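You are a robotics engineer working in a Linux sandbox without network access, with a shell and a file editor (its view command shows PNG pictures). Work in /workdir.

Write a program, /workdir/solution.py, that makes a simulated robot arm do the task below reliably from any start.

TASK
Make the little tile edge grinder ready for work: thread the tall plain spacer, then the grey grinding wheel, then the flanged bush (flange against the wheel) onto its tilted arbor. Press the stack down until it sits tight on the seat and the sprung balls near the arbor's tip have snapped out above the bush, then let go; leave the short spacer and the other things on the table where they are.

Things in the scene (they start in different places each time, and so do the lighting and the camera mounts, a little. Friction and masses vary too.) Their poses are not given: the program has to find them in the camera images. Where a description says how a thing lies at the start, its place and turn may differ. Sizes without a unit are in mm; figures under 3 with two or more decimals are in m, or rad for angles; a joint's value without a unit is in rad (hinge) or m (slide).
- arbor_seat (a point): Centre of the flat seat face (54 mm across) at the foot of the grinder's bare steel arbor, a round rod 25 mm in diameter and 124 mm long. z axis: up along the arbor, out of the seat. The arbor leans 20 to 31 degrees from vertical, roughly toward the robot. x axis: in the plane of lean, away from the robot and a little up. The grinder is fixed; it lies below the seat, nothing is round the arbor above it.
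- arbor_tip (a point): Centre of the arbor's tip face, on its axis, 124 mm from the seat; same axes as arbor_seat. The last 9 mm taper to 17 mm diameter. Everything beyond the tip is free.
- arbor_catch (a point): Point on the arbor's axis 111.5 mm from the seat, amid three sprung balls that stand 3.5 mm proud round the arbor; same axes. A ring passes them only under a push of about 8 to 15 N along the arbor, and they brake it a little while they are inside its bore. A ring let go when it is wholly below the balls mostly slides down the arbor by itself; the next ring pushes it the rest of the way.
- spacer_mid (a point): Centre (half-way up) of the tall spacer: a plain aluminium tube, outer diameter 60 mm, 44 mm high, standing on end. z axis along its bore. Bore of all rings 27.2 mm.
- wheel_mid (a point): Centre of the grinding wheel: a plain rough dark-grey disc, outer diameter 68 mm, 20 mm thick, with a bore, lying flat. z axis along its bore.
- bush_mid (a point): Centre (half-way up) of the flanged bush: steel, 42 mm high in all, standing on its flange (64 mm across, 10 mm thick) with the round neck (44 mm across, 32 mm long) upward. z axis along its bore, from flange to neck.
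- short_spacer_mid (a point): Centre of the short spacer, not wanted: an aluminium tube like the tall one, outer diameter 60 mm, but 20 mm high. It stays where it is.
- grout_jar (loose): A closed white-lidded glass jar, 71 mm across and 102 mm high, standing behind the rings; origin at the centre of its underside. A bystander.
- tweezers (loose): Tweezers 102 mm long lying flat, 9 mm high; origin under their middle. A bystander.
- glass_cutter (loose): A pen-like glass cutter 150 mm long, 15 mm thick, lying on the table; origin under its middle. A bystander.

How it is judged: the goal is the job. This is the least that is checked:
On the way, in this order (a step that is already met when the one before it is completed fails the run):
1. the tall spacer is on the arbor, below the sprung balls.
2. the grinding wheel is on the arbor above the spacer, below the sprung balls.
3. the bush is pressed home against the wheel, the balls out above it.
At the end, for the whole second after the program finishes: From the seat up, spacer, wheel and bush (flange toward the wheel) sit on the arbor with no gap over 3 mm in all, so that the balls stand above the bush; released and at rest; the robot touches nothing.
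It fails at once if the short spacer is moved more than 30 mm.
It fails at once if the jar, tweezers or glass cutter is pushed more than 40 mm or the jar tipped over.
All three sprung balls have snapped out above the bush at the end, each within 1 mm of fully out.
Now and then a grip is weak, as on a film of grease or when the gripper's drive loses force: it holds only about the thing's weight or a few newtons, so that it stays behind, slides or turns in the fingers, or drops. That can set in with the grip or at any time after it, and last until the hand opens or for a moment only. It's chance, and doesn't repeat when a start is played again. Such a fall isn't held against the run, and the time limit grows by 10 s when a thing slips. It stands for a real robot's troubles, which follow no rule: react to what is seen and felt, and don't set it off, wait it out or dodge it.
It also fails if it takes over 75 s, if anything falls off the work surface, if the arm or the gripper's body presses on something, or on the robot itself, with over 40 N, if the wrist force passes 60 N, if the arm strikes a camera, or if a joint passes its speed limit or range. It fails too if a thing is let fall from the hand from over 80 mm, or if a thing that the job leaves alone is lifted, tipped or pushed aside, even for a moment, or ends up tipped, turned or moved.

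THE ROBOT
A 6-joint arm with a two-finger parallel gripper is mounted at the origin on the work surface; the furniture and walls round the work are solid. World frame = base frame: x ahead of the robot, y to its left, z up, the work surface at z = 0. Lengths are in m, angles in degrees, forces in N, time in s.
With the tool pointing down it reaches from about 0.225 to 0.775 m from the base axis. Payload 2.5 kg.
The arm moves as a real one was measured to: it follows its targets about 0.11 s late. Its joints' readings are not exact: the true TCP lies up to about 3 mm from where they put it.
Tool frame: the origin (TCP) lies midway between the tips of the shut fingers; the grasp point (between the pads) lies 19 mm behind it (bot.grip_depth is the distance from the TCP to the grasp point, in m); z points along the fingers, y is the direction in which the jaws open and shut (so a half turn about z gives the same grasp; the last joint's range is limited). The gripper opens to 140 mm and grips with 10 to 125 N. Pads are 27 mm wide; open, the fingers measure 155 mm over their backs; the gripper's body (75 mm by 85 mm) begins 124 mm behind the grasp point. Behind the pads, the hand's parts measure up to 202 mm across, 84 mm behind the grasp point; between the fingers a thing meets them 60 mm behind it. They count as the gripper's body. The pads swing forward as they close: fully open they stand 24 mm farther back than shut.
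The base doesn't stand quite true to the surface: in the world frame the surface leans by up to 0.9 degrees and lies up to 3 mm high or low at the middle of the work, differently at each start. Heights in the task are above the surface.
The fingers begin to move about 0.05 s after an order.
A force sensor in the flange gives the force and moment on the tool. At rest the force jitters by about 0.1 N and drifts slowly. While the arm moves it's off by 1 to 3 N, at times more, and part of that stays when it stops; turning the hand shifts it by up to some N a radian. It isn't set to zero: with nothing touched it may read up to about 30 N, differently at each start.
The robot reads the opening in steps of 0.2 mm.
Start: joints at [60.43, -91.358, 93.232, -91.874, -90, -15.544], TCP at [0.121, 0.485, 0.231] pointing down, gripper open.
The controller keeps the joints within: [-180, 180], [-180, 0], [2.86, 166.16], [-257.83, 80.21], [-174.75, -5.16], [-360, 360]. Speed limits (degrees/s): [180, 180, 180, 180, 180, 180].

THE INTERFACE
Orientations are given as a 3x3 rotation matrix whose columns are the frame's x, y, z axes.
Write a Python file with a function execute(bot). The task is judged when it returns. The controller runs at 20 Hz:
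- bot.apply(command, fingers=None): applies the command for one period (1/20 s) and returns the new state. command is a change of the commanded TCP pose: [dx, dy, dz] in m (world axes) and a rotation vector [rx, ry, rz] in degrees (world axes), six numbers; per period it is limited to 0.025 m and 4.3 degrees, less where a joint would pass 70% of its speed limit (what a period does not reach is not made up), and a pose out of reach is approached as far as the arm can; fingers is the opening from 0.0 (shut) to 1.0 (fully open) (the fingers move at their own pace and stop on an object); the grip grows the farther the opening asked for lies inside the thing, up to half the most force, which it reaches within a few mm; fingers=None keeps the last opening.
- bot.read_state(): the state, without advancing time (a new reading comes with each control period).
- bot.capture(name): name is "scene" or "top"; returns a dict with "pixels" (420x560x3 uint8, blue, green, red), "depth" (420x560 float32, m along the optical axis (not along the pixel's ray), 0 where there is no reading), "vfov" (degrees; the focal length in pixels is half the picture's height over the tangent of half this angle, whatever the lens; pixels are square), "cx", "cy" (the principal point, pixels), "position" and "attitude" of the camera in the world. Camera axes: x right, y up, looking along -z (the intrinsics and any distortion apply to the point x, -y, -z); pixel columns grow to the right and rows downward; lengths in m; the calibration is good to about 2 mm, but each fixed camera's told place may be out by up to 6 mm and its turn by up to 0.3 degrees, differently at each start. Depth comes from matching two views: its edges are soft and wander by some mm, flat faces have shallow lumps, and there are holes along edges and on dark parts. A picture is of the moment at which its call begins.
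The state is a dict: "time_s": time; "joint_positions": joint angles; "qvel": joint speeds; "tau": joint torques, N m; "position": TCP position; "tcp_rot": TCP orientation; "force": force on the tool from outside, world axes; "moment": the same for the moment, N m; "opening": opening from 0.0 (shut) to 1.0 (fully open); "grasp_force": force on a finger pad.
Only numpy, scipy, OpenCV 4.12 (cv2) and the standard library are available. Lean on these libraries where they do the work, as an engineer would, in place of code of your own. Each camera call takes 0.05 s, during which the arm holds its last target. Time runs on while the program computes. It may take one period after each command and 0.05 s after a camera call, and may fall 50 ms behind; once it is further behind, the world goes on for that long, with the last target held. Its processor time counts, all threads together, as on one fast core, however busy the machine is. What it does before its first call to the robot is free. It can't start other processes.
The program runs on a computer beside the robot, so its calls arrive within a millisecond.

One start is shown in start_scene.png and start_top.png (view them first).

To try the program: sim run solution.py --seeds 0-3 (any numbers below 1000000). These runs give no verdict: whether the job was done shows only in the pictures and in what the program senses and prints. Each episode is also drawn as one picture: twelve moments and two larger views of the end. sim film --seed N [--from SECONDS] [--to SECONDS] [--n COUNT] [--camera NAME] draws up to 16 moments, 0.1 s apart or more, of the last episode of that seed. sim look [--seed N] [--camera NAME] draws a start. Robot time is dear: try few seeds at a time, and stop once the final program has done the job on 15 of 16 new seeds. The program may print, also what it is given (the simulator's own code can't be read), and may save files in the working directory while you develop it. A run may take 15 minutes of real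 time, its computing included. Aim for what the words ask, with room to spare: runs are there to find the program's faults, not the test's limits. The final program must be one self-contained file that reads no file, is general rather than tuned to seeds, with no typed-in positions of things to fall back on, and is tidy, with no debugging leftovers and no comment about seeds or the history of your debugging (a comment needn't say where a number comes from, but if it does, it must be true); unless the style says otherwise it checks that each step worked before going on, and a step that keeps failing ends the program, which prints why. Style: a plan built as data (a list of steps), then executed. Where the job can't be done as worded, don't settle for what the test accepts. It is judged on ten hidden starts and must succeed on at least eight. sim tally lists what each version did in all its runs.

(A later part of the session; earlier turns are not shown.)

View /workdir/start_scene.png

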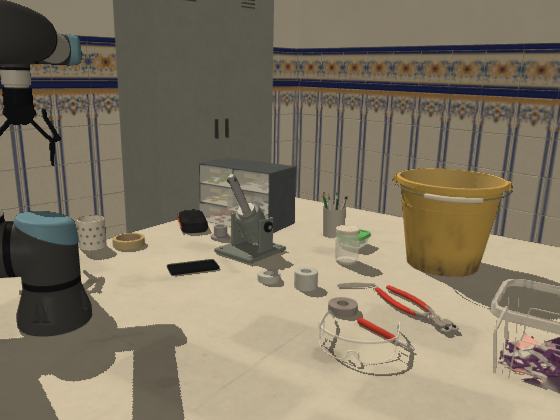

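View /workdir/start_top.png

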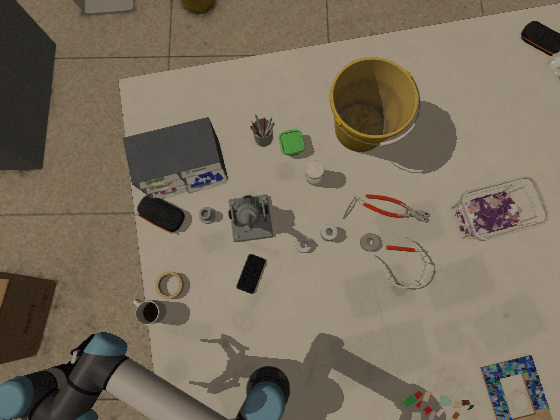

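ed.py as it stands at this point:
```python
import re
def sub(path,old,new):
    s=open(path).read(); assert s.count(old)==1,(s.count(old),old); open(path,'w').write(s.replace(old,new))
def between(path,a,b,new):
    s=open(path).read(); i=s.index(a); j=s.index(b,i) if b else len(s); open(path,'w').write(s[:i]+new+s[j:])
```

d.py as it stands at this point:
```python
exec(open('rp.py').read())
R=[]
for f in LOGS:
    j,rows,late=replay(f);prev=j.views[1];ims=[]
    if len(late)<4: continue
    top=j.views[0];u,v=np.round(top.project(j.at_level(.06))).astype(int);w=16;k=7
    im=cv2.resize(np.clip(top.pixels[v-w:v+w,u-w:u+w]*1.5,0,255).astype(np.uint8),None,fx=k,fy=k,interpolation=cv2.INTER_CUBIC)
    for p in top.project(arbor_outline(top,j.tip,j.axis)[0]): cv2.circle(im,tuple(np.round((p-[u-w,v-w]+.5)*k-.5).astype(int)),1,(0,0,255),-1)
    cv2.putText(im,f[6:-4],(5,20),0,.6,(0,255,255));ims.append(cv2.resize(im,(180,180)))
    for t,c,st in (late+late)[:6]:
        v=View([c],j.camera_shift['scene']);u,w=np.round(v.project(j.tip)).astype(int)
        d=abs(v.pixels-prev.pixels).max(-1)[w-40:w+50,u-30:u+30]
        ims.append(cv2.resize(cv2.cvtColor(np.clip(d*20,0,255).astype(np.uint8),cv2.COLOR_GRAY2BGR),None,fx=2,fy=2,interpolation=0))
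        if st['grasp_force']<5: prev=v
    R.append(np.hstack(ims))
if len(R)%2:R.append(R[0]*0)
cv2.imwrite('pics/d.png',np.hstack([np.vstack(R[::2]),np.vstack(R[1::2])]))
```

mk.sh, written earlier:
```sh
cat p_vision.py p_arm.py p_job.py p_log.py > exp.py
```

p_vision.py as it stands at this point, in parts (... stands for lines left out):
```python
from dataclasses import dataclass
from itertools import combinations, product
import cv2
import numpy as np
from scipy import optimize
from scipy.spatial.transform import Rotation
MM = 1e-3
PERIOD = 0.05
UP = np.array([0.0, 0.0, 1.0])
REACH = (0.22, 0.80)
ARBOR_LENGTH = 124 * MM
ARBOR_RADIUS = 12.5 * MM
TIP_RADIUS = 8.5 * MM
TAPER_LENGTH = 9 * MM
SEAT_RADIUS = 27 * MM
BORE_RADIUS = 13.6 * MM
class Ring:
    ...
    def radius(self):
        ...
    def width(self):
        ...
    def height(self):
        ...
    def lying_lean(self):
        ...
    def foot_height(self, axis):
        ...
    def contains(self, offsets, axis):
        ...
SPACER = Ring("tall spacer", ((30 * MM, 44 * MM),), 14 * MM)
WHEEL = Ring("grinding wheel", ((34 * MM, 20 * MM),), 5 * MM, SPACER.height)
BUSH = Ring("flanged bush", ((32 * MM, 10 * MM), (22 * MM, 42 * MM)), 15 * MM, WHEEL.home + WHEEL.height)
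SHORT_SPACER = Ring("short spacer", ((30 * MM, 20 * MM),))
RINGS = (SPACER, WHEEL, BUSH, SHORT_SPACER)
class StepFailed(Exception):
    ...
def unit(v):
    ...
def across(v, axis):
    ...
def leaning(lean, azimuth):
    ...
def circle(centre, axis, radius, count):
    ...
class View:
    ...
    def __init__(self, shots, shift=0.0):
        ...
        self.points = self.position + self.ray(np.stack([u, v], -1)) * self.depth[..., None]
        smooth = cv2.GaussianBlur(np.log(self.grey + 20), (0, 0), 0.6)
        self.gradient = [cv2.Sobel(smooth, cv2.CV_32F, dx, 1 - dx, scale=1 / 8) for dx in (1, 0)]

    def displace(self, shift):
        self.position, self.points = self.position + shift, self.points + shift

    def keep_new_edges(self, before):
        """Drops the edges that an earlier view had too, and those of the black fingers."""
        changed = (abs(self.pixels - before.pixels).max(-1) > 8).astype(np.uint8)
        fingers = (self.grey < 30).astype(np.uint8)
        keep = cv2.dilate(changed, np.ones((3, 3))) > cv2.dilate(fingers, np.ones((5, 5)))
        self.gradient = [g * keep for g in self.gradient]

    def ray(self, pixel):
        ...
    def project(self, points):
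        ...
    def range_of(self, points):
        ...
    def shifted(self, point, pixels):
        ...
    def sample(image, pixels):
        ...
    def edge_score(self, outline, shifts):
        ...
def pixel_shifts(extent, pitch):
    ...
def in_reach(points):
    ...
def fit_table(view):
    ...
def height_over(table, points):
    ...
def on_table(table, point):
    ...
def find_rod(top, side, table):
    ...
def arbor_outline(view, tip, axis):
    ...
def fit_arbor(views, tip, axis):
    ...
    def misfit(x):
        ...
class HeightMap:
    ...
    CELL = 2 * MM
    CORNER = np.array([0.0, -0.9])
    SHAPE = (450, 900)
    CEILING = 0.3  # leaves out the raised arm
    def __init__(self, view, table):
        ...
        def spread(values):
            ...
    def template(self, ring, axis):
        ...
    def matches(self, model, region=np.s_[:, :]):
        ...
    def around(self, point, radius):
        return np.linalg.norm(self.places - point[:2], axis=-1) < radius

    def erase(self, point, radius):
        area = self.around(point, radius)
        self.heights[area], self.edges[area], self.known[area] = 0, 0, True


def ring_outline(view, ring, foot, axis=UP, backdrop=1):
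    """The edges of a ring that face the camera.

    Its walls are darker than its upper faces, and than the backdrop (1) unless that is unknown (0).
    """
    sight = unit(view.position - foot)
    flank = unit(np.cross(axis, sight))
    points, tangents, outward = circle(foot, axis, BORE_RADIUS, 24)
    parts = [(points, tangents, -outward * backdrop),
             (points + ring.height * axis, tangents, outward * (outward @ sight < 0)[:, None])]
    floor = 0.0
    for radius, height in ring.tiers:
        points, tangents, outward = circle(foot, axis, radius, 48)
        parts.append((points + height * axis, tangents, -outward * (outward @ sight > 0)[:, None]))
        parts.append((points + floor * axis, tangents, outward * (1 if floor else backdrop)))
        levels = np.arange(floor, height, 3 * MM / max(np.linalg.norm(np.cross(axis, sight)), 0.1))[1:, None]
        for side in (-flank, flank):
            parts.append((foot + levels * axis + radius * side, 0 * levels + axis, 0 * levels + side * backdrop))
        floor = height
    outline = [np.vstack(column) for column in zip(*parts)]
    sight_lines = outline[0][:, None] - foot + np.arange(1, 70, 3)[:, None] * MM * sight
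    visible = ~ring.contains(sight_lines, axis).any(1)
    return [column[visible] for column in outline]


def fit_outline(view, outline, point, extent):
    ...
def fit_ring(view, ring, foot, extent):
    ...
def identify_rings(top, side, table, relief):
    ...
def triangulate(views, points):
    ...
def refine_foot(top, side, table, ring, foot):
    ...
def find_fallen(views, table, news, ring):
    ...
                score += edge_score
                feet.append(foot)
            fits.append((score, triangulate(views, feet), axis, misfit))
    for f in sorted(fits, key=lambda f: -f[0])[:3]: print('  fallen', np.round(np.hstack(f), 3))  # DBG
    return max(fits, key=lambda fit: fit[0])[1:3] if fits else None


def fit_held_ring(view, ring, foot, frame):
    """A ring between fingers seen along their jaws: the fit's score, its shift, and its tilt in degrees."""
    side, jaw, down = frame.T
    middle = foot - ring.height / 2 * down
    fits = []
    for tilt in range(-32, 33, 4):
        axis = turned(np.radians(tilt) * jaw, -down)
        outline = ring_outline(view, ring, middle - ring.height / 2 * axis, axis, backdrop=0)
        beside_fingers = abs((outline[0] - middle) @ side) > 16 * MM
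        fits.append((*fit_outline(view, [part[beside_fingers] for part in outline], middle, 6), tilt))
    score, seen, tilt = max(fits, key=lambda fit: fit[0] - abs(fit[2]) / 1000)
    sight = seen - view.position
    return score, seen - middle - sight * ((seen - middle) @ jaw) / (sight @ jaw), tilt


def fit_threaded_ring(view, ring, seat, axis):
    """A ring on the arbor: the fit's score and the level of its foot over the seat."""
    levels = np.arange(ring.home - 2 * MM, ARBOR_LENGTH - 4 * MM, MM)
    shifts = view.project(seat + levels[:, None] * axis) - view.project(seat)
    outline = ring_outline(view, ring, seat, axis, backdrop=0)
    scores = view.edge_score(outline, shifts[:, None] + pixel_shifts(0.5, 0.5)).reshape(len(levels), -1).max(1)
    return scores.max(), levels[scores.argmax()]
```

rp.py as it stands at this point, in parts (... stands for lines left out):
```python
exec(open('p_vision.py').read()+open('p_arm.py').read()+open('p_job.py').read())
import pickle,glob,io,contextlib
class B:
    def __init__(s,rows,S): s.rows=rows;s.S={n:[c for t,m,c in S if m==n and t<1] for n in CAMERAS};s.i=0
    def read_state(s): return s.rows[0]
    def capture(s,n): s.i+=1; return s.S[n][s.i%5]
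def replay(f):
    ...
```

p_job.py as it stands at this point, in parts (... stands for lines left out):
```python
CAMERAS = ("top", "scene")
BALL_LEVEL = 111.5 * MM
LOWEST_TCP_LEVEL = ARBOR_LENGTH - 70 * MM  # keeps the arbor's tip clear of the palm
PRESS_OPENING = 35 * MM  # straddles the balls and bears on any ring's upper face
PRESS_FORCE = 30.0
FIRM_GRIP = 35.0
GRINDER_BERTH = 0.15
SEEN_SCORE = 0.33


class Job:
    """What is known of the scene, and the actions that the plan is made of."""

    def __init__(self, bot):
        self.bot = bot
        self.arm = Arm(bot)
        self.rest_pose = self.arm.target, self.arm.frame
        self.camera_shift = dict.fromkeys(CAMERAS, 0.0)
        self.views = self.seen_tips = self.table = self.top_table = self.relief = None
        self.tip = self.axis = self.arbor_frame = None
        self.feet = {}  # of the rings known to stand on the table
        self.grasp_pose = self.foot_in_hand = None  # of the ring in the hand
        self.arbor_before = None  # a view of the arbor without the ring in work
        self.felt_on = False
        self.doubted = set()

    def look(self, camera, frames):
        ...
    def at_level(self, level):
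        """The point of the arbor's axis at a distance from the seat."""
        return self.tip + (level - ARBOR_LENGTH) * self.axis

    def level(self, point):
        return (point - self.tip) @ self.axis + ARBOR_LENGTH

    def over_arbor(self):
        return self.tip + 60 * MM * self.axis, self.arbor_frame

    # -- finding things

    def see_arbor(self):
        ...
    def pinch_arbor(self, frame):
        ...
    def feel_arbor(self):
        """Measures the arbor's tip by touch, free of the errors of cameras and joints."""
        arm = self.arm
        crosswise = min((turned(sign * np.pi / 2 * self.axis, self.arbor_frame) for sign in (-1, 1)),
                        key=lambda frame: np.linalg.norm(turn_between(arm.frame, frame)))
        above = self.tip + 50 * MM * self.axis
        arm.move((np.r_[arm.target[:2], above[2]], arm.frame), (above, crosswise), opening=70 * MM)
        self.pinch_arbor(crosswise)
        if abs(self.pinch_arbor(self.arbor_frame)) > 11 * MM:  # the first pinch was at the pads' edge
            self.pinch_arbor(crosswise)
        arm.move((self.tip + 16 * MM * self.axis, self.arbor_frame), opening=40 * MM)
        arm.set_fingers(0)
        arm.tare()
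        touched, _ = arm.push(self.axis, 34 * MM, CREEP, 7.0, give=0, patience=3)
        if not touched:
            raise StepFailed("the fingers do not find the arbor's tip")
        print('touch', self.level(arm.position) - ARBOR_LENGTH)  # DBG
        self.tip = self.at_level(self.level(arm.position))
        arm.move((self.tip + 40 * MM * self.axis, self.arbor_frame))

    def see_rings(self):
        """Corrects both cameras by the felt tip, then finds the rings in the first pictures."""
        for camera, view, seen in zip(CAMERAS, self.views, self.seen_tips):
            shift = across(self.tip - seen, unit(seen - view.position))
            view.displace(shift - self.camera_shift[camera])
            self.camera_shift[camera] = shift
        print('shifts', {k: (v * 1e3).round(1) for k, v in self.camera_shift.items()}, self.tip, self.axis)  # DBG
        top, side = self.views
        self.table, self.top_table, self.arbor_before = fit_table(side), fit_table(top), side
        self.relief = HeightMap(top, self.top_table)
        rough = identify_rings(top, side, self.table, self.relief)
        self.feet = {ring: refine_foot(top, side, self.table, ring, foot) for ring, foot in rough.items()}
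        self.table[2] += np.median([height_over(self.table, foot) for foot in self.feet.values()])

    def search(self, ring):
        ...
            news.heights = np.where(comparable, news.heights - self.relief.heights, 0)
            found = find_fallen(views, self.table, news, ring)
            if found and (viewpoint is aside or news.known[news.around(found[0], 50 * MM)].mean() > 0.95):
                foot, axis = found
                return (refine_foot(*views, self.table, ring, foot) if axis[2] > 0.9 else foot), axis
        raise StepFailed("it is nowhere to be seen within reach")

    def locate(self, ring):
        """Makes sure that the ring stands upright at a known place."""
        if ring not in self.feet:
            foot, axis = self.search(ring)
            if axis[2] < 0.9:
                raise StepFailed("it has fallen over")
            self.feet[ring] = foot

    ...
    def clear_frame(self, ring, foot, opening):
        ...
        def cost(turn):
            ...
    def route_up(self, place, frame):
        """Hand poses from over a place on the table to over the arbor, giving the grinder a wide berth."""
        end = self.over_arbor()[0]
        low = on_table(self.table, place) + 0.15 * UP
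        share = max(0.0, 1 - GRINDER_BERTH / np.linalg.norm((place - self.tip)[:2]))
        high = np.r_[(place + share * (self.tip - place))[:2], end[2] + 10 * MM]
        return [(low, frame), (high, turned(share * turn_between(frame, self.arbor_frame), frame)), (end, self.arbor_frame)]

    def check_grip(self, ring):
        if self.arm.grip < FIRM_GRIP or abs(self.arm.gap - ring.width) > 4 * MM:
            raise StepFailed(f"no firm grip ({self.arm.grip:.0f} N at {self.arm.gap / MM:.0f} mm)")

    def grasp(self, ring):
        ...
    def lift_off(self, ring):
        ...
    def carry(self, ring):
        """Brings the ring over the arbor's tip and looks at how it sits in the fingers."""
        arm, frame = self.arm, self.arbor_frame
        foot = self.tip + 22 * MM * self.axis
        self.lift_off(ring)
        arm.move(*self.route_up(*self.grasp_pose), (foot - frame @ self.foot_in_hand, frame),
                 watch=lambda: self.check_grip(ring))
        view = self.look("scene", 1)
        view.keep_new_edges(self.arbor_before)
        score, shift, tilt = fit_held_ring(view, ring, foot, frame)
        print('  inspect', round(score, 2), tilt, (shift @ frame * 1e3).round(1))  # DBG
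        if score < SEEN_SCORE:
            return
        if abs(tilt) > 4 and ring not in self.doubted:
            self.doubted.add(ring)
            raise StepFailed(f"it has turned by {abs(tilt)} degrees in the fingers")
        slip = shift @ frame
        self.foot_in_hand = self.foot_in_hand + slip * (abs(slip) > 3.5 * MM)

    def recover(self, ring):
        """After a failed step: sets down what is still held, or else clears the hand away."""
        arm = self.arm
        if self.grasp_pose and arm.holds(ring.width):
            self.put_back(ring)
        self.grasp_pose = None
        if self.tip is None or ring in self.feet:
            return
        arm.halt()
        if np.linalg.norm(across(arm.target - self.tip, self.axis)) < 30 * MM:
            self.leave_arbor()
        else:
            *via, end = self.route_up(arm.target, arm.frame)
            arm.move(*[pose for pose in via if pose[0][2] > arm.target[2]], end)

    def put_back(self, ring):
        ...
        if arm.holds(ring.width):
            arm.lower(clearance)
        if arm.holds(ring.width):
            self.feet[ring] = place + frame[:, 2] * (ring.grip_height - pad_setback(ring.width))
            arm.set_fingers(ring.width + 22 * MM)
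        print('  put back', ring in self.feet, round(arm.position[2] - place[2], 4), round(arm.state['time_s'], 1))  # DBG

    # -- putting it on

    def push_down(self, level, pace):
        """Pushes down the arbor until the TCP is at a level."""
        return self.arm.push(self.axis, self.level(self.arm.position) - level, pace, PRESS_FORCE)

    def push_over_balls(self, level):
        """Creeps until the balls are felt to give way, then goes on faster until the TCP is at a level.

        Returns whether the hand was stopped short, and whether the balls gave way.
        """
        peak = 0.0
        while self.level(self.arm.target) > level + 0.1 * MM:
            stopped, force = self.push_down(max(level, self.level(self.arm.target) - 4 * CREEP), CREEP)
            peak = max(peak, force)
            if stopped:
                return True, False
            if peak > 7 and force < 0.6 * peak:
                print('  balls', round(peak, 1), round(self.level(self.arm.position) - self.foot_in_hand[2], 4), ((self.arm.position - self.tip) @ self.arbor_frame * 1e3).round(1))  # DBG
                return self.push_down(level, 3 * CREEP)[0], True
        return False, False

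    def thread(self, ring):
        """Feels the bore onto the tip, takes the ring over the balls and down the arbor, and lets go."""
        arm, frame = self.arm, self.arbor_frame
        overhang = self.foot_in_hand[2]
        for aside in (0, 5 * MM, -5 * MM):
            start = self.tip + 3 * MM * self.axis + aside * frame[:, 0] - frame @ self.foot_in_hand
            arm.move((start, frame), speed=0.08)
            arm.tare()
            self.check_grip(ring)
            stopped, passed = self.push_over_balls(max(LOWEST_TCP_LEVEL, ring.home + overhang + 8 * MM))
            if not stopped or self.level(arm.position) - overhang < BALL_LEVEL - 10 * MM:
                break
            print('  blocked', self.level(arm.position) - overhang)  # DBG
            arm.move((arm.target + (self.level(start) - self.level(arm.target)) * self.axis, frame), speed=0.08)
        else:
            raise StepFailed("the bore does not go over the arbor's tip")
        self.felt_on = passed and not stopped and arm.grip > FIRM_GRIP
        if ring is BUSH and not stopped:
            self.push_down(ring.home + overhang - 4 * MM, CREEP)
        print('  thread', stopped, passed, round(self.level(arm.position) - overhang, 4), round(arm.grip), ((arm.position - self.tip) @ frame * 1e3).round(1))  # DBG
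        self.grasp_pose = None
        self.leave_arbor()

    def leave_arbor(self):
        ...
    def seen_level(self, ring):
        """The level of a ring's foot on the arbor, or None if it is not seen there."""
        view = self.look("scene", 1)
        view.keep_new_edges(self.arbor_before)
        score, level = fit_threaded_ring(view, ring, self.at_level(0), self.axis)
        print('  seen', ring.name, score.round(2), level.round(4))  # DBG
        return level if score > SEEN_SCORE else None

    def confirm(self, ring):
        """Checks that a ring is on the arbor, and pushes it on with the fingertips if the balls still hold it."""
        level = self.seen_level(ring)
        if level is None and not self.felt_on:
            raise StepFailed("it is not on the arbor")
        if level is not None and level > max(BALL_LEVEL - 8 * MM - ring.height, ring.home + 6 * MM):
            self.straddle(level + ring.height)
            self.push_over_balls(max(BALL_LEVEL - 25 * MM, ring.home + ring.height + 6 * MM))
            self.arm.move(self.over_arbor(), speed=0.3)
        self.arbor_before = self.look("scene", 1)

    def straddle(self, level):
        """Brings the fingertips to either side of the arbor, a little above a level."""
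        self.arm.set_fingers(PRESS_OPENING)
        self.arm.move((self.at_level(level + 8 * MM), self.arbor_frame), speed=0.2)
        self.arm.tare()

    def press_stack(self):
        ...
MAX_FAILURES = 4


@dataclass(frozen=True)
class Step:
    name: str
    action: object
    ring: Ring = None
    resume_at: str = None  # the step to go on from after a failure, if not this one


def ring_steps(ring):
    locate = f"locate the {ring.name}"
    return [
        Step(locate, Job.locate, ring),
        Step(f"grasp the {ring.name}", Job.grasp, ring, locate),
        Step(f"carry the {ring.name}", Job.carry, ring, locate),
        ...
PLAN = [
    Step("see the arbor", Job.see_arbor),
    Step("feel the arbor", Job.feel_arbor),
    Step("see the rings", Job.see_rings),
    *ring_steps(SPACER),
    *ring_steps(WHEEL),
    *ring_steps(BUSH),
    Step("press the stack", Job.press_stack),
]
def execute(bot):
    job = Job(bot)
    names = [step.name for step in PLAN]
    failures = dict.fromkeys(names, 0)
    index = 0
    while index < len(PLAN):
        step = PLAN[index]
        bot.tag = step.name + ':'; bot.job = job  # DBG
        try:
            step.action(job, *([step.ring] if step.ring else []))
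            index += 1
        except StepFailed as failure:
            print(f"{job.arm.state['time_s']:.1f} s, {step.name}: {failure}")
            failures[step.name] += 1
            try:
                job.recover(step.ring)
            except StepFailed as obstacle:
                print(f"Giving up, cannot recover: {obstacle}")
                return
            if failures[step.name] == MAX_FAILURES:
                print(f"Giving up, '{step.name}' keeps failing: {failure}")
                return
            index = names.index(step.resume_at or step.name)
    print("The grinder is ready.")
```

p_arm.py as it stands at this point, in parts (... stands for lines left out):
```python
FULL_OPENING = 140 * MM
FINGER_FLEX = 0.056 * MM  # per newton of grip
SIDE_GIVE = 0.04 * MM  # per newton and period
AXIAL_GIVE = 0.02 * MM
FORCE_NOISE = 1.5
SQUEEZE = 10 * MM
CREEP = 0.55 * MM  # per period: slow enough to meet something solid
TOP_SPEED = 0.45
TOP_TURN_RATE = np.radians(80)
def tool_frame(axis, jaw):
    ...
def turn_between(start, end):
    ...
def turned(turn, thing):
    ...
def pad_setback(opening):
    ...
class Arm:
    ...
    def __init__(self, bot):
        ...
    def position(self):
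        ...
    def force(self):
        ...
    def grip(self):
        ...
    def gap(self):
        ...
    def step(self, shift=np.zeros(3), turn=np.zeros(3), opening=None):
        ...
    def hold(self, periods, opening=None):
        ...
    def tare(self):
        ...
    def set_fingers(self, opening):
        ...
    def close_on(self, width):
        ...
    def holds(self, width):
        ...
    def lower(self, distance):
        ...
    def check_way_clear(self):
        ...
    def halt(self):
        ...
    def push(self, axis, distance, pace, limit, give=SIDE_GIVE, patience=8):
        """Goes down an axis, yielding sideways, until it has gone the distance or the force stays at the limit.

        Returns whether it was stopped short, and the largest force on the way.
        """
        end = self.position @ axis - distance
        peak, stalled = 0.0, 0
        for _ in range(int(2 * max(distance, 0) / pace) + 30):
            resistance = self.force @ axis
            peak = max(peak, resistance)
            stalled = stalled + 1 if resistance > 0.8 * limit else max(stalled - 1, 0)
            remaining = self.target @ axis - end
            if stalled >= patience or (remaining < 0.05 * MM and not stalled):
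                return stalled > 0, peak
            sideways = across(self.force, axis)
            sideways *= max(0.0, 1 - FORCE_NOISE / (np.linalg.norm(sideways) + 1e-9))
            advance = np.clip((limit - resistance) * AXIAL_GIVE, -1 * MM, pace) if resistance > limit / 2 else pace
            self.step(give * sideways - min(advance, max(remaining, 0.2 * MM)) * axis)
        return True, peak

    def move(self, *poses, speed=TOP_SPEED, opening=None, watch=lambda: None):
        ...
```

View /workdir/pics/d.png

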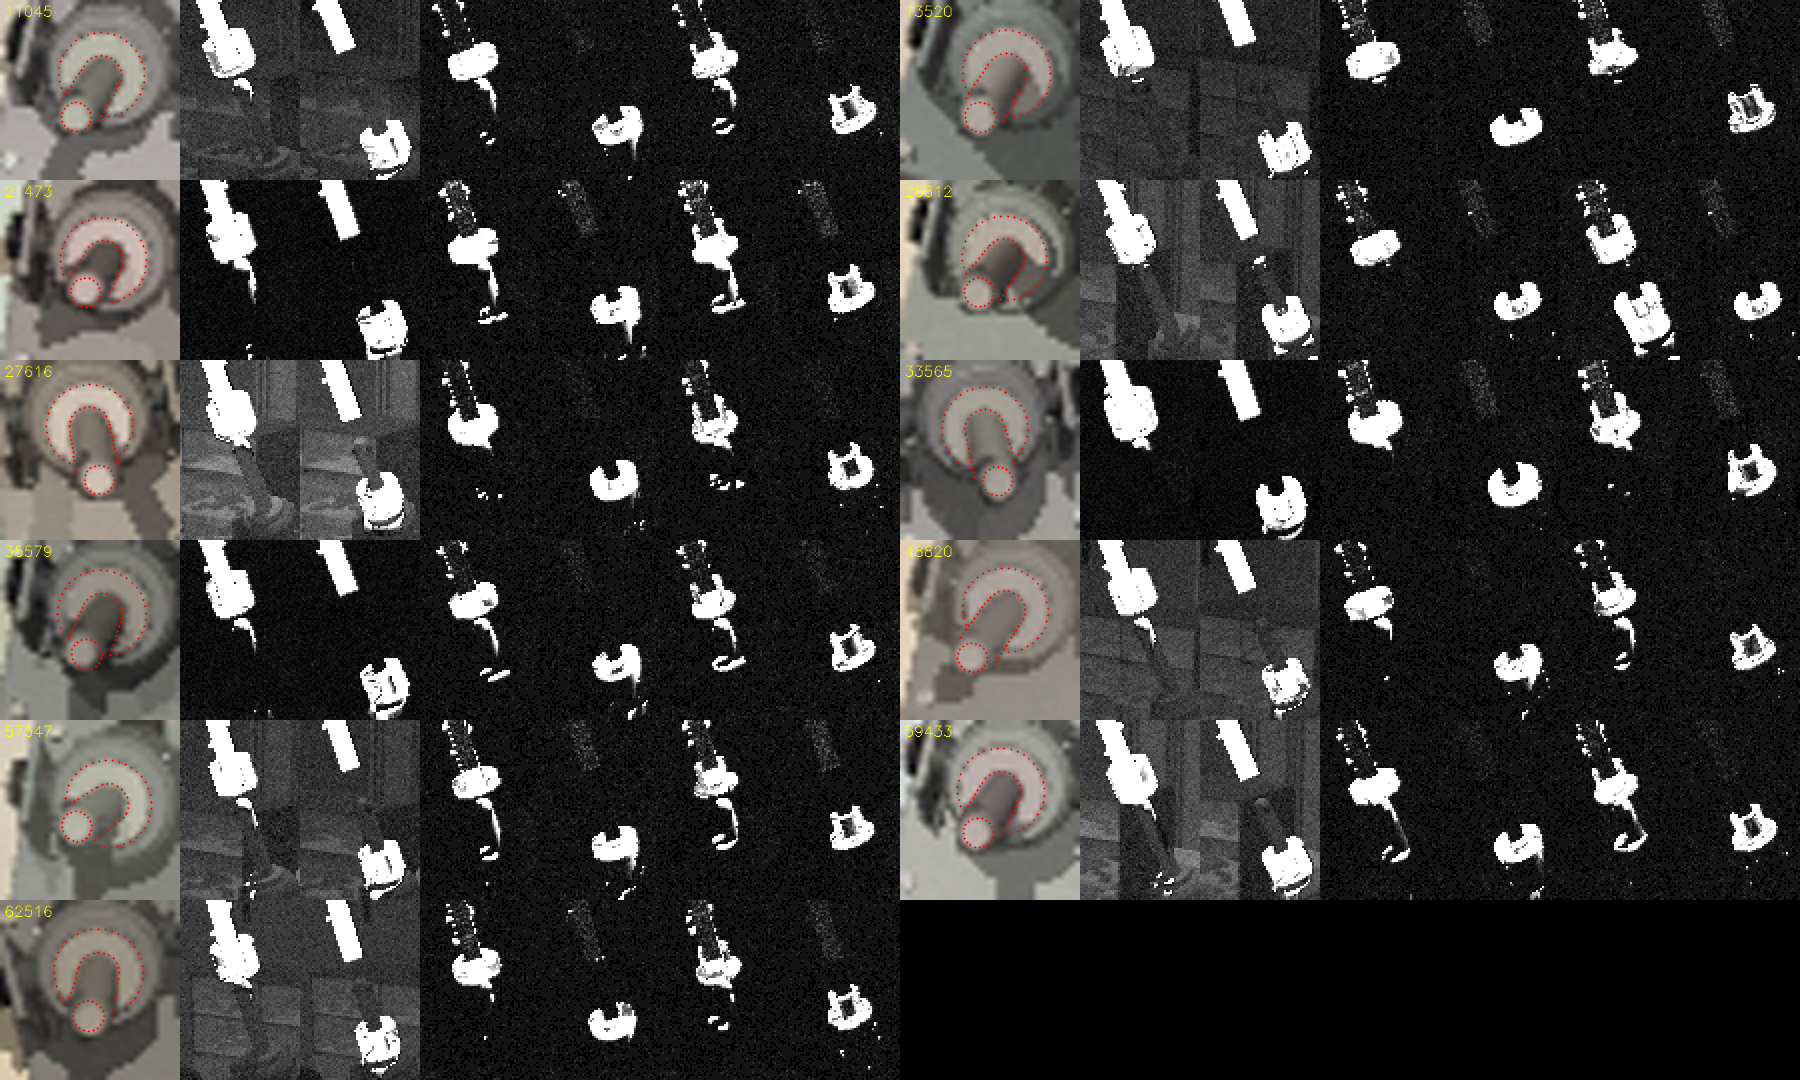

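```bash
cd /workdir; cat > t2.txt <<'E'
class ChangeMap:
    """What has changed beside the arbor between two views: +1 where it has, -1 where not.

    The strip along the axis, where the arbor, the fingers and their shadows are, counts as 0.
    """

    ZOOM = 4

    def __init__(self, view, before, seat, axis):
        self.view, self.seat, self.axis = view, seat, axis
        ends = view.project(seat + np.outer((0, ARBOR_LENGTH + 70 * MM), axis))
        self.corner = np.maximum(ends.min(0) - 20, 0).astype(int)
        (left, top), (right, bottom) = self.corner, (ends.max(0) + 20).astype(int)
        now, then = (v.pixels[top:bottom, left:right] + 1 for v in (view, before))
        exposure = np.median(now / then, axis=(0, 1))
        change = np.clip((abs(now - exposure * then).max(-1) - 5.5) / 2, -1, 1).astype(np.float32)
        change = cv2.resize(change, None, fx=self.ZOOM, fy=self.ZOOM)
        pixels = (np.stack(np.indices(change.shape)[::-1], -1) + 0.5) / self.ZOOM - 0.5 + self.corner
        off_axis = np.linalg.norm(across(pixels - ends[0], unit(ends[1] - ends[0])), axis=-1)
        self.beside = off_axis * view.range_of(seat) / view.focal > 16 * MM
        self.change = change * self.beside

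    def silhouette(self, ring, foot, axis):
        mask, floor = np.zeros_like(self.change), 0.0
        for radius, height in ring.tiers:
            rim = circle(foot, axis, radius, 24)[0]
            pixels = self.view.project(np.vstack([rim + floor * axis, rim + height * axis]))
            cv2.fillConvexPoly(mask, cv2.convexHull(((pixels - self.corner + 0.5) * self.ZOOM).astype(np.int32)), 1)
            floor = height
        return mask

    def held_ring(self, ring, foot, jaw):
        """A ring in the fingers, seen along their jaws: the fit's score, its shift, and its tilt in degrees."""
        middle, margin = foot + ring.height / 2 * self.axis, 7 * self.ZOOM
        padded = np.pad(self.change, margin, constant_values=-1)
        area = np.sum(self.silhouette(ring, foot, self.axis) * self.beside)
        fits = []
        for tilt in range(-40, 41, 4):
            axis = turned(np.radians(tilt) * jaw, self.axis)
            scores = cv2.matchTemplate(padded, self.silhouette(ring, middle - ring.height / 2 * axis, axis), cv2.TM_CCORR)
            _, score, _, where = cv2.minMaxLoc(scores)
            fits.append((score / area, (np.array(where) - margin) / self.ZOOM, tilt))
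        self.dbg = np.round([f[0] for f in fits[::2]], 2)  # DBG
        score, shift, tilt = max(fits, key=lambda fit: fit[0] - 0.08 * (fit[2] != 0))
        seen = self.view.shifted(middle, shift)
        sight = seen - self.view.position
        return score, seen - middle - sight * ((seen - middle) @ jaw) / (sight @ jaw), tilt

    def threaded_ring(self, ring):
        """A ring on the arbor: the fit's score and the level of its foot over the seat."""
        levels = np.arange(ring.home - 2 * MM, ARBOR_LENGTH - 4 * MM, 2 * MM)
        masks = (self.silhouette(ring, self.seat + level * self.axis, self.axis) for level in levels)
        return max((np.sum(mask * self.change) / np.sum(mask * self.beside), level) for mask, level in zip(masks, levels))
E
python3 - <<'E'
from ed import *
p='p_vision.py'
between(p,'def fit_held_ring',None,open('t2.txt').read())
between(p,'    def keep_new_edges','    def ray(','')
between(p,'def ring_outline','    sight = unit(view.position - foot)','def ring_outline(view, ring, foot, axis=UP):\n    """The edges of a ring that the camera sees. Its walls are darker than its upper faces and the table."""\n')
sub(p,'-outward * backdrop','-outward');sub(p,'outward * (1 if floor else backdrop)','outward');sub(p,'side * backdrop','side')
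E
cat > d.py <<'E'
exec(open('rp.py').read())
import time
np.set_printoptions(linewidth=200,suppress=True)
for f in LOGS:
    j,rows,late=replay(f);prev=j.views[1]
    if len(late)<4: continue
    print(f)
    for i,(t,c,st) in enumerate(late):
        r=RINGS[i//2];t0=time.process_time();v=View([c],j.camera_shift['scene']);cm=ChangeMap(v,prev,j.at_level(0),j.axis);F=j.arbor_frame
        if i%2==0:
            s,sh,tl=cm.held_ring(r,st['position']+F[:,2]*(r.grip_height-pad_setback(r.width)),F[:,1]);dt=time.process_time()-t0
            e=[x for x in rows if t<x['time_s']<late[i+1][0] and x['grasp_force']>50][-1]
            print('  %s %.2f'%(r.name[:5],s),tl,(sh@F*1e3).round(1),'true x %.1f'%(-(e['position']-j.tip)@F[:,0]*1e3),cm.dbg,'%.2f'%dt,end=' ')
        else:
            print('on',np.round(cm.threaded_ring(r),3));prev=v
E
OMP_NUM_THREADS=1 python3 d.py
```

```text
data/l11045.pkl
  tall  0.83 0 [-0.5 -0.  -1.3] true x -2.4 [0.58 0.59 0.64 0.7  0.78 0.83 0.8  0.73 0.65 0.61 0.57] 0.08 on [0.913 0.   ]
  grind 0.83 0 [-0.9  0.  -0.4] true x -2.8 [0.39 0.47 0.56 0.66 0.76 0.83 0.77 0.66 0.55 0.44 0.34] 0.08 on [0.855 0.044]
  flang 0.76 0 [-2.  -0.  -1.4] true x -3.5 [0.44 0.36 0.38 0.51 0.66 0.76 0.65 0.49 0.35 0.32 0.43] 0.07 on [0.693 0.064]
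data/l13520.pkl
  tall  0.78 0 [ 1.  -0.  -1.1] true x 0.5 [0.54 0.56 0.58 0.64 0.73 0.78 0.74 0.66 0.6  0.56 0.53] 0.07 on [0.817 0.002]
  grind 0.85 0 [-1.6 -0.   1.3] true x -1.9 [0.34 0.41 0.52 0.64 0.76 0.85 0.77 0.64 0.53 0.41 0.32] 0.07 on [0.854 0.046]
  flang 0.69 0 [-1.1 -0.  -3.2] true x -1.3 [0.39 0.3  0.29 0.41 0.57 0.69 0.6  0.41 0.27 0.27 0.37] 0.08 on [0.663 0.066]
data/l21473.pkl
  tall  0.79 0 [ 0.4 -0.  -0.9] true x 0.9 [0.54 0.55 0.6  0.68 0.76 0.79 0.76 0.68 0.63 0.57 0.54] 0.07 on [ 0.834 -0.002]
  grind 0.82 0 [1.5 0.  0.2] true x 0.4 [0.42 0.49 0.59 0.65 0.74 0.82 0.78 0.67 0.57 0.5  0.43] 0.07 on [0.888 0.042]
  flang 0.77 0 [ 0.6  0.  -0.2] true x 0.3 [0.45 0.36 0.37 0.5  0.67 0.77 0.65 0.48 0.33 0.35 0.46] 0.07 on [0.821 0.064]
data/l26812.pkl
  tall  0.80 0 [-0.8  0.  -2.1] true x -0.8 [0.55 0.58 0.63 0.7  0.77 0.8  0.74 0.66 0.62 0.58 0.55] 0.07 on [0.91  0.002]
  grind 0.84 0 [-0.6 -0.   0.3] true x -0.7 [0.35 0.44 0.55 0.64 0.76 0.84 0.78 0.65 0.55 0.45 0.37] 0.08 on [0.877 0.048]
data/l27616.pkl
  tall  0.79 0 [-0.9 -0.  -0.5] true x -1.0 [0.58 0.6  0.62 0.69 0.75 0.79 0.78 0.71 0.65 0.6  0.57] 0.07 on [0.911 0.   ]
  grind 0.86 0 [ 1.1 -0.   1.3] true x -0.2 [0.57 0.64 0.72 0.79 0.85 0.86 0.82 0.74 0.68 0.61 0.54] 0.07 on [0.886 0.044]
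  flang 0.77 0 [-0. -0. -0.] true x -0.0 [0.49 0.48 0.53 0.59 0.7  0.77 0.66 0.51 0.43 0.44 0.53] 0.07 on [0.861 0.064]
data/l33565.pkl
  tall  0.89 0 [-2.  0.  0.] true x -2.3 [0.62 0.64 0.69 0.76 0.83 0.89 0.87 0.81 0.73 0.67 0.63] 0.07 on [0.915 0.002]
  grind 0.88 0 [-2.8  0.   1.9] true x -3.2 [0.53 0.61 0.69 0.76 0.85 0.88 0.84 0.75 0.67 0.61 0.52] 0.07 on [0.918 0.044]
  flang 0.79 0 [-1.4  0.   2.1] true x -1.8 [0.46 0.45 0.5  0.58 0.7  0.79 0.7  0.54 0.44 0.41 0.48] 0.07 on [0.801 0.064]
data/l35579.pkl
  tall  0.80 0 [-0.8  0.  -2.1] true x -0.6 [0.54 0.57 0.62 0.67 0.75 0.8  0.78 0.7  0.63 0.58 0.54] 0.07 on [ 0.855 -0.002]
  grind 0.76 0 [-1.7 -0.  -2.6] true x -2.1 [0.35 0.45 0.53 0.61 0.72 0.76 0.7  0.6  0.5  0.4  0.31] 0.07 on [0.882 0.042]
  flang 0.69 0 [ 0.5  0.  -2.7] true x 0.5 [0.38 0.32 0.33 0.44 0.6  0.69 0.6  0.45 0.32 0.3  0.42] 0.07 on [0.744 0.064]
data/l48820.pkl
  tall  0.84 0 [-4.6 -0.  -2. ] true x -5.4 [0.6  0.62 0.66 0.72 0.79 0.84 0.79 0.73 0.67 0.62 0.6 ] 0.08 on [ 0.71  -0.002]
  grind 0.68 0 [ 6.  -0.  -0.2] true x 4.5 [0.44 0.49 0.55 0.57 0.61 0.68 0.64 0.56 0.49 0.47 0.46] 0.08 on [0.901 0.044]
  flang 0.48 0 [-2.9 -0.  -3.6] true x -2.5 [0.21 0.25 0.34 0.38 0.41 0.48 0.4  0.27 0.19 0.13 0.17] 0.08 on [0.735 0.064]
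data/l57547.pkl
  tall  0.85 0 [-0.9  0.  -0.5] true x -0.8 [0.58 0.61 0.66 0.71 0.79 0.85 0.81 0.73 0.66 0.62 0.59] 0.08 on [0.895 0.   ]
  grind 0.76 0 [-1.4 -0.   0.5] true x -1.4 [0.31 0.4  0.49 0.59 0.7  0.76 0.71 0.58 0.47 0.39 0.32] 0.07 on [0.897 0.044]
  flang 0.70 0 [ 0. -0. -0.] true x 0.8 [0.41 0.33 0.33 0.46 0.61 0.7  0.59 0.43 0.29 0.31 0.41] 0.07 on [0.881 0.064]
data/l59433.pkl
  tall  0.86 0 [-0.9 -0.  -0.4] true x -2.1 [0.57 0.61 0.65 0.72 0.8  0.86 0.8  0.73 0.66 0.61 0.57] 0.07 on [0.91 0.  ]
  grind 0.80 0 [ 0.4  0.  -1. ] true x -0.9 [0.34 0.42 0.53 0.62 0.73 0.8  0.76 0.66 0.57 0.46 0.37] 0.07 on [0.879 0.044]
  flang 0.75 0 [-0.5  0.  -1.4] true x -0.2 [0.47 0.38 0.4  0.51 0.66 0.75 0.64 0.49 0.35 0.36 0.47] 0.08 on [0.823 0.064]
data/l62516.pkl
  tall  0.73 0 [-2.9  0.   0.2] true x -2.6 [0.47 0.5  0.55 0.63 0.7  0.73 0.69 0.62 0.56 0.51 0.48] 0.07 on [0.776 0.   ]
  grind 0.81 0 [-1.1  0.   1.2] true x -0.5 [0.46 0.54 0.63 0.71 0.79 0.81 0.76 0.67 0.59 0.49 0.42] 0.07 on [0.732 0.044]
  flang 0.65 0 [-2.5 -0.   1.6] true x -2.5 [0.43 0.35 0.35 0.43 0.57 0.65 0.56 0.41 0.31 0.33 0.41] 0.07 on [0.774 0.064]
```

```bash
cd /workdir; cat > t3.txt <<'E'
    def locate(self, ring):
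        """Makes sure that the ring stands upright at a known place, unless it fell onto the arbor."""
        if ring in self.feet:
            return
        if self.seen_level(ring) is not None:
            self.on_arbor.add(ring)
            return
        foot, axis = self.search(ring)
        while axis[2] < 0.9:
            foot, axis = self.turn_over(ring, foot, axis)
        self.feet[ring] = foot

    def is_on_arbor(self, ring):
        return ring in self.on_arbor

    # -- fetching a ring

    def clearest(self, frames, place, opening, own):
        """Of some hand frames for a place, the one farthest from all things but those in the cells `own`."""
        near = self.relief.around(place, 0.25) & ~own
        heights = self.relief.heights[near]
        # Thin things hardly show in depth, so colour edges count as obstacles too.
        solidity = np.clip(heights / (5 * MM) - 1, 0, 6) + np.clip(self.relief.edges[near] / 0.04 - 0.5, 0, 1)
        offsets = np.c_[self.relief.places[near] - place[:2], heights - height_over(self.table, place)][solidity > 0]
        solidity = solidity[solidity > 0]

        def cost(frame):
            x, y, z = (offsets @ frame).T
            half_span = np.interp(-z, (20 * MM, 80 * MM), (opening / 2 + 10 * MM, 95 * MM))
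            half_width = np.interp(-z, (20 * MM, 120 * MM), (14 * MM, 40 * MM))
            clearance = np.hypot(np.maximum(abs(y) - half_span, 0), np.maximum(abs(x) - half_width, 0))
            wrist = np.linalg.norm((place - HAND_LENGTH * frame[:, 2])[:2])
            overreach = max(0.0, wrist - 0.75, 0.25 - wrist)
            effort = np.linalg.norm(turn_between(self.arm.frame, frame))
            return solidity @ np.exp(-clearance / (6 * MM)) + 20 * overreach / MM + 2 * effort

        return min(frames, key=cost)

    def route_up(self, place, frame):
        """Hand poses from over a place on the table to over the arbor, giving the grinder a wide berth."""
        end = self.over_arbor()
        low = on_table(self.table, place) + 0.15 * UP
        share = max(0.0, 1 - GRINDER_BERTH / np.linalg.norm((place - self.tip)[:2]))
        high = np.r_[(place + share * (self.tip - place))[:2], end[0][2] + 10 * MM]
        return [(low, frame), (high, turned(share * turn_between(frame, self.arbor_frame), frame)), end]

    def reach_down(self, place, frame, opening, guarded):
        """Brings the open hand down to a place, the last stretch slowly and feeling for obstacles."""
        arm = self.arm
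        if np.linalg.norm(arm.target - place) > 60 * MM:
            route = self.route_up(place, frame)[::-1]
            overhead = np.linalg.norm((arm.target - place)[:2]) < 50 * MM and arm.target[2] < route[-1][0][2] + 20 * MM
            arm.move(*route[-1 if overhead else 0:], (place + guarded * UP, frame), opening=opening)
        arm.tare()
        arm.move((place, frame), speed=0.06, watch=arm.check_way_clear)

    def check_grip(self, width):
        if self.arm.grip < FIRM_GRIP or abs(self.arm.gap - width) > 4 * MM:
            raise StepFailed(f"no firm grip ({self.arm.grip:.0f} N at {self.arm.gap / MM:.0f} mm)")

    def grasp(self, ring):
        foot = self.feet.pop(ring)
        opening = ring.width + FINGER_PLAY
        normal = unit(np.r_[-self.table[:2], 1])
        place = foot + tcp_height(ring) * normal
        self.relief.erase(foot, ring.radius + 10 * MM)
        if self.grasp_pose is None:
            straight = tool_frame(normal, self.arbor_frame[:, 1])
            frames = [turned(turn * normal, straight) for turn in np.radians(np.arange(-90, 90, 7.5))]
            self.grasp_pose = place, self.clearest(frames, place, opening, self.relief.around(foot, ring.radius))
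        self.reach_down(*self.grasp_pose, opening, ring.height - ring.grip_height + 8 * MM)
        self.arm.close_on(ring.width)
        self.gripping = True
        print('grasp', round(self.arm.grip), round(self.arm.gap, 4), foot.round(3), round(self.arm.state['time_s'], 1))  # DBG
        for _ in range(8):  # takes the weight gently
            self.check_grip(ring.width)
            self.arm.step(1.5 * MM * UP)

    def carry(self, ring):
        """Brings the ring over the arbor's tip and looks at how it sits in the fingers."""
        arm, frame = self.arm, self.arbor_frame

        def watch():
            if self.off_axis(arm.position) > 5 * MM:  # once in line, even a loose ring is best put on
                self.check_grip(ring.width)

        foot = self.tip + 22 * MM * self.axis
        self.overhang = tcp_height(ring)
        arm.move(*self.route_up(*self.grasp_pose), (foot + self.overhang * self.axis, frame), watch=watch)
        score, shift, tilt = self.changes().held_ring(ring, foot, frame[:, 1])
        print('  inspect', round(score, 2), tilt, (shift @ frame * 1e3).round(1))  # DBG
        if score < SEEN_SCORE:
            return
        if abs(tilt) <= 4:
            self.overhang += max(0.0, -shift @ self.axis - 2 * MM)
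            arm.step(-across(shift, self.axis))
            arm.hold(4)
        elif ring not in self.doubted:  # the second time, touch decides
            self.doubted.add(ring)
            raise StepFailed(f"it has turned by {abs(tilt)} degrees in the fingers")

    # -- after a slip

    def recover(self, ring):
        """After a failed step: sets down what is still held, or else clears the hand away."""
        arm = self.arm
        gripping, self.gripping = self.gripping, False
        if self.tip is None or (gripping and arm.holds(ring.width) and self.put_back(ring)):
            return
        self.grasp_pose = None
        arm.halt()
        if self.off_axis(arm.target) < 30 * MM:
            self.leave_arbor()
        else:
            if arm.grip > 1:
                arm.set_fingers(arm.gap + FINGER_PLAY)
            *via, end = self.route_up(arm.target, arm.frame)
            arm.move(*[pose for pose in via if pose[0][2] > arm.target[2]], end, opening=WIDE_OPENING)

    def put_back(self, ring):
        """Returns a badly held ring to where it stood, to be gripped anew; tells whether it got there."""
        arm, (place, frame) = self.arm, self.grasp_pose
        low, high, over_arbor = self.route_up(place, frame)
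        distance = np.linalg.norm((arm.target - place)[:2])
        route = [over_arbor] if self.off_axis(arm.target) < 15 * MM else []
        route += [high] if route or distance > np.linalg.norm((high[0] - place)[:2]) + 5 * MM else []
        route += [low] if arm.target[2] > low[0][2] else []
        clearance = np.clip(arm.target[2] - place[2], 0, ring.height - ring.grip_height + 8 * MM)
        arm.move(*route, (place + clearance * UP, frame))
        if arm.holds(ring.width):
            arm.lower(clearance)
        print('  put back', arm.holds(ring.width), round(arm.position[2] - place[2], 4), round(arm.state['time_s'], 1))  # DBG
        if not arm.holds(ring.width):
            return False
        self.feet[ring] = place + tcp_height(ring) * frame[:, 2]
        arm.set_fingers(ring.width + FINGER_PLAY)
        return True

    def turn_over(self, ring, foot, axis):
        """Stands a lying ring up, or lays an inverted one down; returns its new foot and axis.

        The hand leans one way to take the ring and the other way to set it down.
        """
        arm = self.arm
        if axis[2] < -0.9:
            width, level, swing = 2 * ring.radius, ring.tiers[0][1] / 2, 180 - ring.lying_lean
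            azimuths = range(0, 360, 30)
        else:
            width, level, swing = ring.width, (ring.height + (ring.tiers[0][1] + 4 * MM) * (ring is BUSH)) / 2, ring.lying_lean
            azimuths = np.degrees(np.arctan2(axis[1], axis[0])) + np.array([0] if ring is BUSH else [0, 180])
        centre, opening = foot + level * axis, width + FINGER_PLAY
        own = self.relief.around(centre, BORE_RADIUS)
        frames = []
        for azimuth, lean in product(azimuths, (swing / 2, swing - 62)):
            jaw = leaning(90, azimuth + 90)
            frames.append(tool_frame(leaning(lean, azimuth), jaw if jaw @ self.arbor_frame[:, 1] > 0 else -jaw))
        frame = self.clearest(frames, centre, opening, own)
        self.reach_down(centre + 7 * MM * frame[:, 2], frame, opening, 45 * MM)
        arm.close_on(width)
        self.check_grip(width)

        heading = unit(across(-frame[:, 2], UP))
        axis_in_hand = (axis if ring is BUSH else heading) @ frame
        swung = turned(np.radians(swing) * np.cross(heading, UP), frame)
        new_axis = swung @ axis_in_hand
        rest = on_table(self.table, centre) + (ring.foot_height(new_axis) + level * new_axis[2]) * UP
        end = self.clearest([turned(turn * UP, swung) for turn in np.radians(range(-90, 91, 30))], rest, opening, own)
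        raised = centre + 45 * MM * UP
        arm.move((raised, frame), (raised, end), (rest + 7 * MM * end[:, 2] + 10 * MM * UP, end))
        if not arm.holds(width):
            raise StepFailed("it fell while being turned over")
        arm.lower(15 * MM)
        print('  turned', (arm.position - rest - 7 * MM * end[:, 2]).round(4), round(arm.state['time_s'], 1))  # DBG
        arm.set_fingers(2 * ring.radius + FINGER_PLAY)
        arm.move((rest + 0.1 * UP, end))
        return rest - level * end @ axis_in_hand, end @ axis_in_hand

E
cat > t4.txt <<'E'
    def thread(self, ring):
        """Feels the bore onto the tip, takes the ring over the balls and down the arbor, and lets go."""
        arm = self.arm
        arm.tare()
        stopped, passed = self.push_down(ARBOR_LENGTH + 3 * MM + self.overhang, 2 * CREEP)[0], False
        if not stopped:
            stopped, passed = self.push_over_balls(max(LOWEST_TCP_LEVEL, ring.home + self.overhang + 8 * MM))
        if stopped and self.level(arm.position) - self.overhang > BALL_LEVEL - 10 * MM:
            raise StepFailed("the bore does not go over the arbor's tip")
        self.felt_on = passed and not stopped and arm.grip > FIRM_GRIP
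        if ring is BUSH and not stopped:
            self.push_down(ring.home + self.overhang - 4 * MM, CREEP)
        print('  thread', stopped, passed, round(self.level(arm.position) - self.overhang, 4), round(arm.grip), ((arm.position - self.tip) @ arm.frame * 1e3).round(1))  # DBG
        self.gripping, self.grasp_pose = False, None
        self.leave_arbor()

    def leave_arbor(self):
        self.arm.set_fingers(WIDE_OPENING)
        self.arm.move(self.over_arbor(), speed=0.3)

    def changes(self):
        return ChangeMap(self.look("scene", 1), self.arbor_before, self.at_level(0), self.axis)

    def seen_level(self, ring):
        """The level of a ring's foot on the arbor, or None if it is not seen there."""
        score, level = self.changes().threaded_ring(ring)
        print('  seen', ring.name, score.round(2), level.round(4))  # DBG
        return level if score > SEEN_SCORE else None

    def confirm(self, ring):
        """Checks that a ring is on the arbor, and pushes it on with the fingertips if the balls still hold it."""
        felt_on, self.felt_on = self.felt_on, False
        self.on_arbor.discard(ring)
        highest = max(BALL_LEVEL - 8 * MM - ring.height, ring.home + 5 * MM)
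        level = self.seen_level(ring)
        if level is not None and level > highest:
            self.straddle(level + ring.height + 4 * MM)
            self.push_over_balls(max(BALL_LEVEL - 25 * MM, ring.home + ring.height + 4 * MM))
            self.leave_arbor()
            level = self.seen_level(ring)
        if level is None and not felt_on:
            raise StepFailed("it is not on the arbor")
        if level is not None and level > highest and ring is not BUSH:  # the bush is gauged by touch next
            raise StepFailed("it is stuck on the balls")
        self.arbor_before = self.look("scene", 1)

E
cat > e3.py <<'E'
from ed import *
p='p_job.py'
between(p,'    def locate(self','    # -- putting it on',open('t3.txt').read())
between(p,'    def thread(self','    def straddle',open('t4.txt').read())
sub(p,'self.foot_in_hand[2], 4)','self.overhang, 4)')
sub(p,'''        self.grasp_pose = self.foot_in_hand = None  # of the ring in the hand
''','''        self.on_arbor = set()  # rings that slipped from the hand onto the arbor
        self.grasp_pose = None  # in which the ring in work is taken from the table
        self.gripping = False
        self.overhang = 0.0  # of the held ring's foot beyond the TCP
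''')
sub(p,"        self.doubted = set()\n","        self.doubted = set()  # rings once put back for looking askew\n")
sub(p,"self.table, self.top_table, self.arbor_before = fit_table(side), fit_table(top), side","self.table, self.top_table = fit_table(side), fit_table(top)\n        self.arbor_before = self.look(\"scene\", 1)")
sub(p,"arm.move((self.tip + 40 * MM * self.axis, self.arbor_frame))","arm.move(self.over_arbor(), opening=WIDE_OPENING)")
sub(p,"    def over_arbor(self):",'''    def off_axis(self, point):
        return np.linalg.norm(across(point - self.tip, self.axis))

    def over_arbor(self):''')
sub(p,"SEEN_SCORE = 0.33\n",'''HAND_LENGTH = 0.34  # from the TCP back to the wrist
FINGER_PLAY = 22 * MM
WIDE_OPENING = WHEEL.width + FINGER_PLAY
SEEN_SCORE = 0.15


def tcp_height(ring):
    """Height of the TCP over the foot of a gripped ring."""
    return ring.grip_height - pad_setback(ring.width)
''')
sub(p,"if not this one\n","if not this one\n    skip_if: object = None\n")
for a in('grasp','carry','thread'): sub(p,f"Job.{a}, ring, locate)",f"Job.{a}, ring, locate, skip_if=Job.is_on_arbor)")
sub(p,"            step.action(job, *([step.ring] if step.ring else []))","            if not (step.skip_if and step.skip_if(job, step.ring)):\n                step.action(job, *([step.ring] if step.ring else []))")
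p='p_arm.py'
sub(p,"peak, stalled = 0.0, 0","resistance, peak, stalled = self.force @ axis, 0.0, 0")
sub(p,"            resistance = self.force @ axis\n","            before, resistance = resistance, self.force @ axis\n")
sub(p,"            self.step(give * sideways","            if resistance - before > 12:  # a hard hit: takes back the motion that is still under way\n                advance = -2 * pace\n            self.step(give * sideways")
E
cat > fault.py <<'E'

# development only: imitated weak grips and toppled rings
FAULTS=eval(open('/workdir/faults.txt').read())
class _Fault:
    def __init__(s,b): s.b=b;s.grip_depth=b.grip_depth;s.todo=None;s.n=0;s.on=None
    def read_state(s): return s.b.read_state()
    def capture(s,n):
        c=s.b.capture(n)
        if s.todo is None:
            s.todo=list(FAULTS.get(int(abs(c['position'][0])*1e6)%100000,[]))
            if s.todo and s.todo[0][0]=='topple':
                _,r,ang,yaw=s.todo.pop(0);r=RINGS[r]
                def topple(job,ring):
                    job.grasp(ring);arm=job.arm;p,F=job.grasp_pose;arm.move((p,F));arm.set_fingers(.09)
                    c=p+UP*(.028 if ring is BUSH else .022)-UP*tcp_height(ring);F=turned(np.radians(yaw)*UP,F);y=F[:,1]
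                    A=turned(np.radians(-ang/2)*y,F);Z=turned(np.radians(ang/2)*y,F)
                    arm.move((c+.07*UP,arm.frame),(c+.07*UP,A),(c+.006*A[:,2],A));arm.close_on(ring.width)
                    arm.move((c+.05*UP,A),(c+.05*UP,F));arm.move((c+.05*UP,Z),(c+.012*UP,Z));arm.lower(.03);arm.set_fingers(.09)
                    job.gripping=False;job.recover(ring);print('toppled',c,Z@A.T@UP,arm.state['time_s'])
                PLAN[3:]=[Step('topple',topple,r)]+ring_steps(r)[:3]
        return c
    def apply(s,c,fingers=None):
        import sys
        log=sys._getframe(1).f_locals['s'];want=log.f if fingers is None else fingers
        if s.todo and not s.on and log.tag.startswith(s.todo[0][0]):
            s.n+=1
            if s.n>s.todo[0][1]:
                s.on=s.todo.pop(0);s.n=0;st=s.b.read_state();s.w=st['opening']+(st['grasp_force']*.056-s.on[2]*.1)/140;print('FAULT',s.on,st['time_s'])
        if s.on and want>s.w+.02: s.on=None
        if s.on:
            g=s.b.read_state()['grasp_force'];s.w=max(want,s.w+np.clip(g-s.on[2],-3,3)*.03/140-(g<.02)*.002)
        st=s.b.apply(c,s.w if s.on else want)
        if s.on and s.on[3] and st['grasp_force']>.02: st=dict(st,grasp_force=60.,opening=st['opening']-3.3/140)
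        return st
_execute2=execute
def execute(bot): _execute2(_Fault(bot))
E
cat > faults.txt <<'E'
{45053:[('thread the tall',14,3,1),('thread the grind',14,3,1),('thread the flang',14,3,1)],
 62516:[('topple',2,107,0)], 26812:[('topple',0,90,20)]}
E
echo 'cat exp.py fault.py > expf.py' >> mk.sh
python3 e3.py && sh mk.sh && sim run expf.py --seeds 0-2 | grep -v -e pinch -e touch -e shifts
```

```text
seed 0: stopped at 49.38 s: the program stopped with an error, or used up its computing time (49.38 s, 1.53 s of it while the program computed)
  peaks (forces smoothed over 0.04 s; joint_speed as a share of its limit): {'wrist_N': 20.56, 'joint_speed': 0.6}
  printed:
    Traceback (most recent call last):
      File "/workdir/expf.py", line 1118, in execute
        def execute(bot): _execute2(_Fault(bot))
                          ~~~~~~~~~^^^^^^^^^^^^^
      File "/workdir/expf.py", line 1082, in execute
        pickle.dump((b.rows,b.shots),open('/workdir/data/l%d.pkl'%k,'wb'))
        ~~~~~~~~~~~^^^^^^^^^^^^^^^^^^^^^^^^^^^^^^^^^^^^^^^^^^^^^^^^^^^^^^^
    OSError: [Errno 27] File too large
    grasp 62 0.0617 [ 0.467 -0.169 -0.   ] 14.9
      inspect 0.86 0 [-2.3  0.  -2.9]
    FAULT ('thread the tall', 14, 3, 1) 18.0083
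      thread False False 0.044 0 [ 2.2  0.1 69. ]
      seen tall spacer -1.0 0.118
    27.2 s, confirm the tall spacer: it is not on the arbor
      seen tall spacer -1.0 0.118
    31.0 s, locate the tall spacer: it is nowhere to be seen within reach
      seen tall spacer -1.0 0.118
    36.3 s, locate the tall spacer: it is nowhere to be seen within reach
      seen tall spacer -1.0 0.118
    41.6 s, locate the tall spacer: it is nowhere to be seen within reach
      seen tall spacer -1.0 0.118
    46.8 s, locate the tall spacer: it is nowhere to be seen within reach
    Giving up, 'locate the tall spacer' keeps failing: it is nowhere to be seen within reach
    log 45053 t 49.38
seed 1: stopped at 21.87 s: the arm or the gripper's body pressed on something with over 40 N (gripper body/arm wrist3 on drawer_cabinet_c20) (21.87 s, 0.72 s of it while the program computed)
  peaks (forces smoothed over 0.04 s; joint_speed as a share of its limit): {'wrist_N': 55.35, 'joint_speed': 0.7}
  printed:
    grasp 63 0.0437 [0.496 0.306 0.004] 14.5
seed 2: stopped at 29.15 s: the program stopped with an error, or used up its computing time (29.15 s, 1.0 s of it while the program computed)
  peaks (forces smoothed over 0.04 s; joint_speed as a share of its limit): {'wrist_N': 23.85, 'joint_speed': 0.53}
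  printed:
    Traceback (most recent call last):
      File "/workdir/expf.py", line 1118, in execute
        def execute(bot): _execute2(_Fault(bot))
                          ~~~~~~~~~^^^^^^^^^^^^^
      File "/workdir/expf.py", line 1078, in execute
        try: _execute(b)
             ~~~~~~~~^^^
      File "/workdir/expf.py", line 1047, in execute
        step.action(job, *([step.ring] if step.ring else []))
        ~~~~~~~~~~~^^^^^^^^^^^^^^^^^^^^^^^^^^^^^^^^^^^^^^^^^^
      File "/workdir/expf.py", line 1096, in topple
        job.grasp(ring);arm=job.arm;p,F=job.grasp_pose;arm.move((p,F));arm.set_fingers(.09)
        ~~~~~~~~~^^^^^^
      File "/workdir/expf.py", line 799, in grasp
        foot = self.feet.pop(ring)
    KeyError: Ring(name='tall spacer', tiers=((0.03, 0.044),), grip_height=0.014, home=0.0)
    grasp 63 0.0598 [ 0.458 -0.131  0.   ] 14.8
    toppled [ 0.4582115  -0.13085651  0.02237381] [ 2.60915521e-01 -9.65361637e-01  1.82914593e-05] 23.3333
      seen tall spacer -1.0 0.118
      fallen [ 0.664  0.484 -0.133  0.023 -0.988  0.156  0.     0.411]
      fallen [ 0.66   0.484 -0.131  0.023 -0.999  0.052  0.     0.424]
      fallen [ 0.644  0.482 -0.136  0.023 -0.966  0.259  0.     0.398]
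    26.4 s, locate the tall spacer: it is nowhere to be seen within reach
    log 26812 t 29.15
seed 0 drawn, picture: /workdir/pics/film_28_0.png
seed 1 drawn, picture: /workdir/pics/film_28_1.png
seed 2 drawn, picture: /workdir/pics/film_28_2.png
3 run
```

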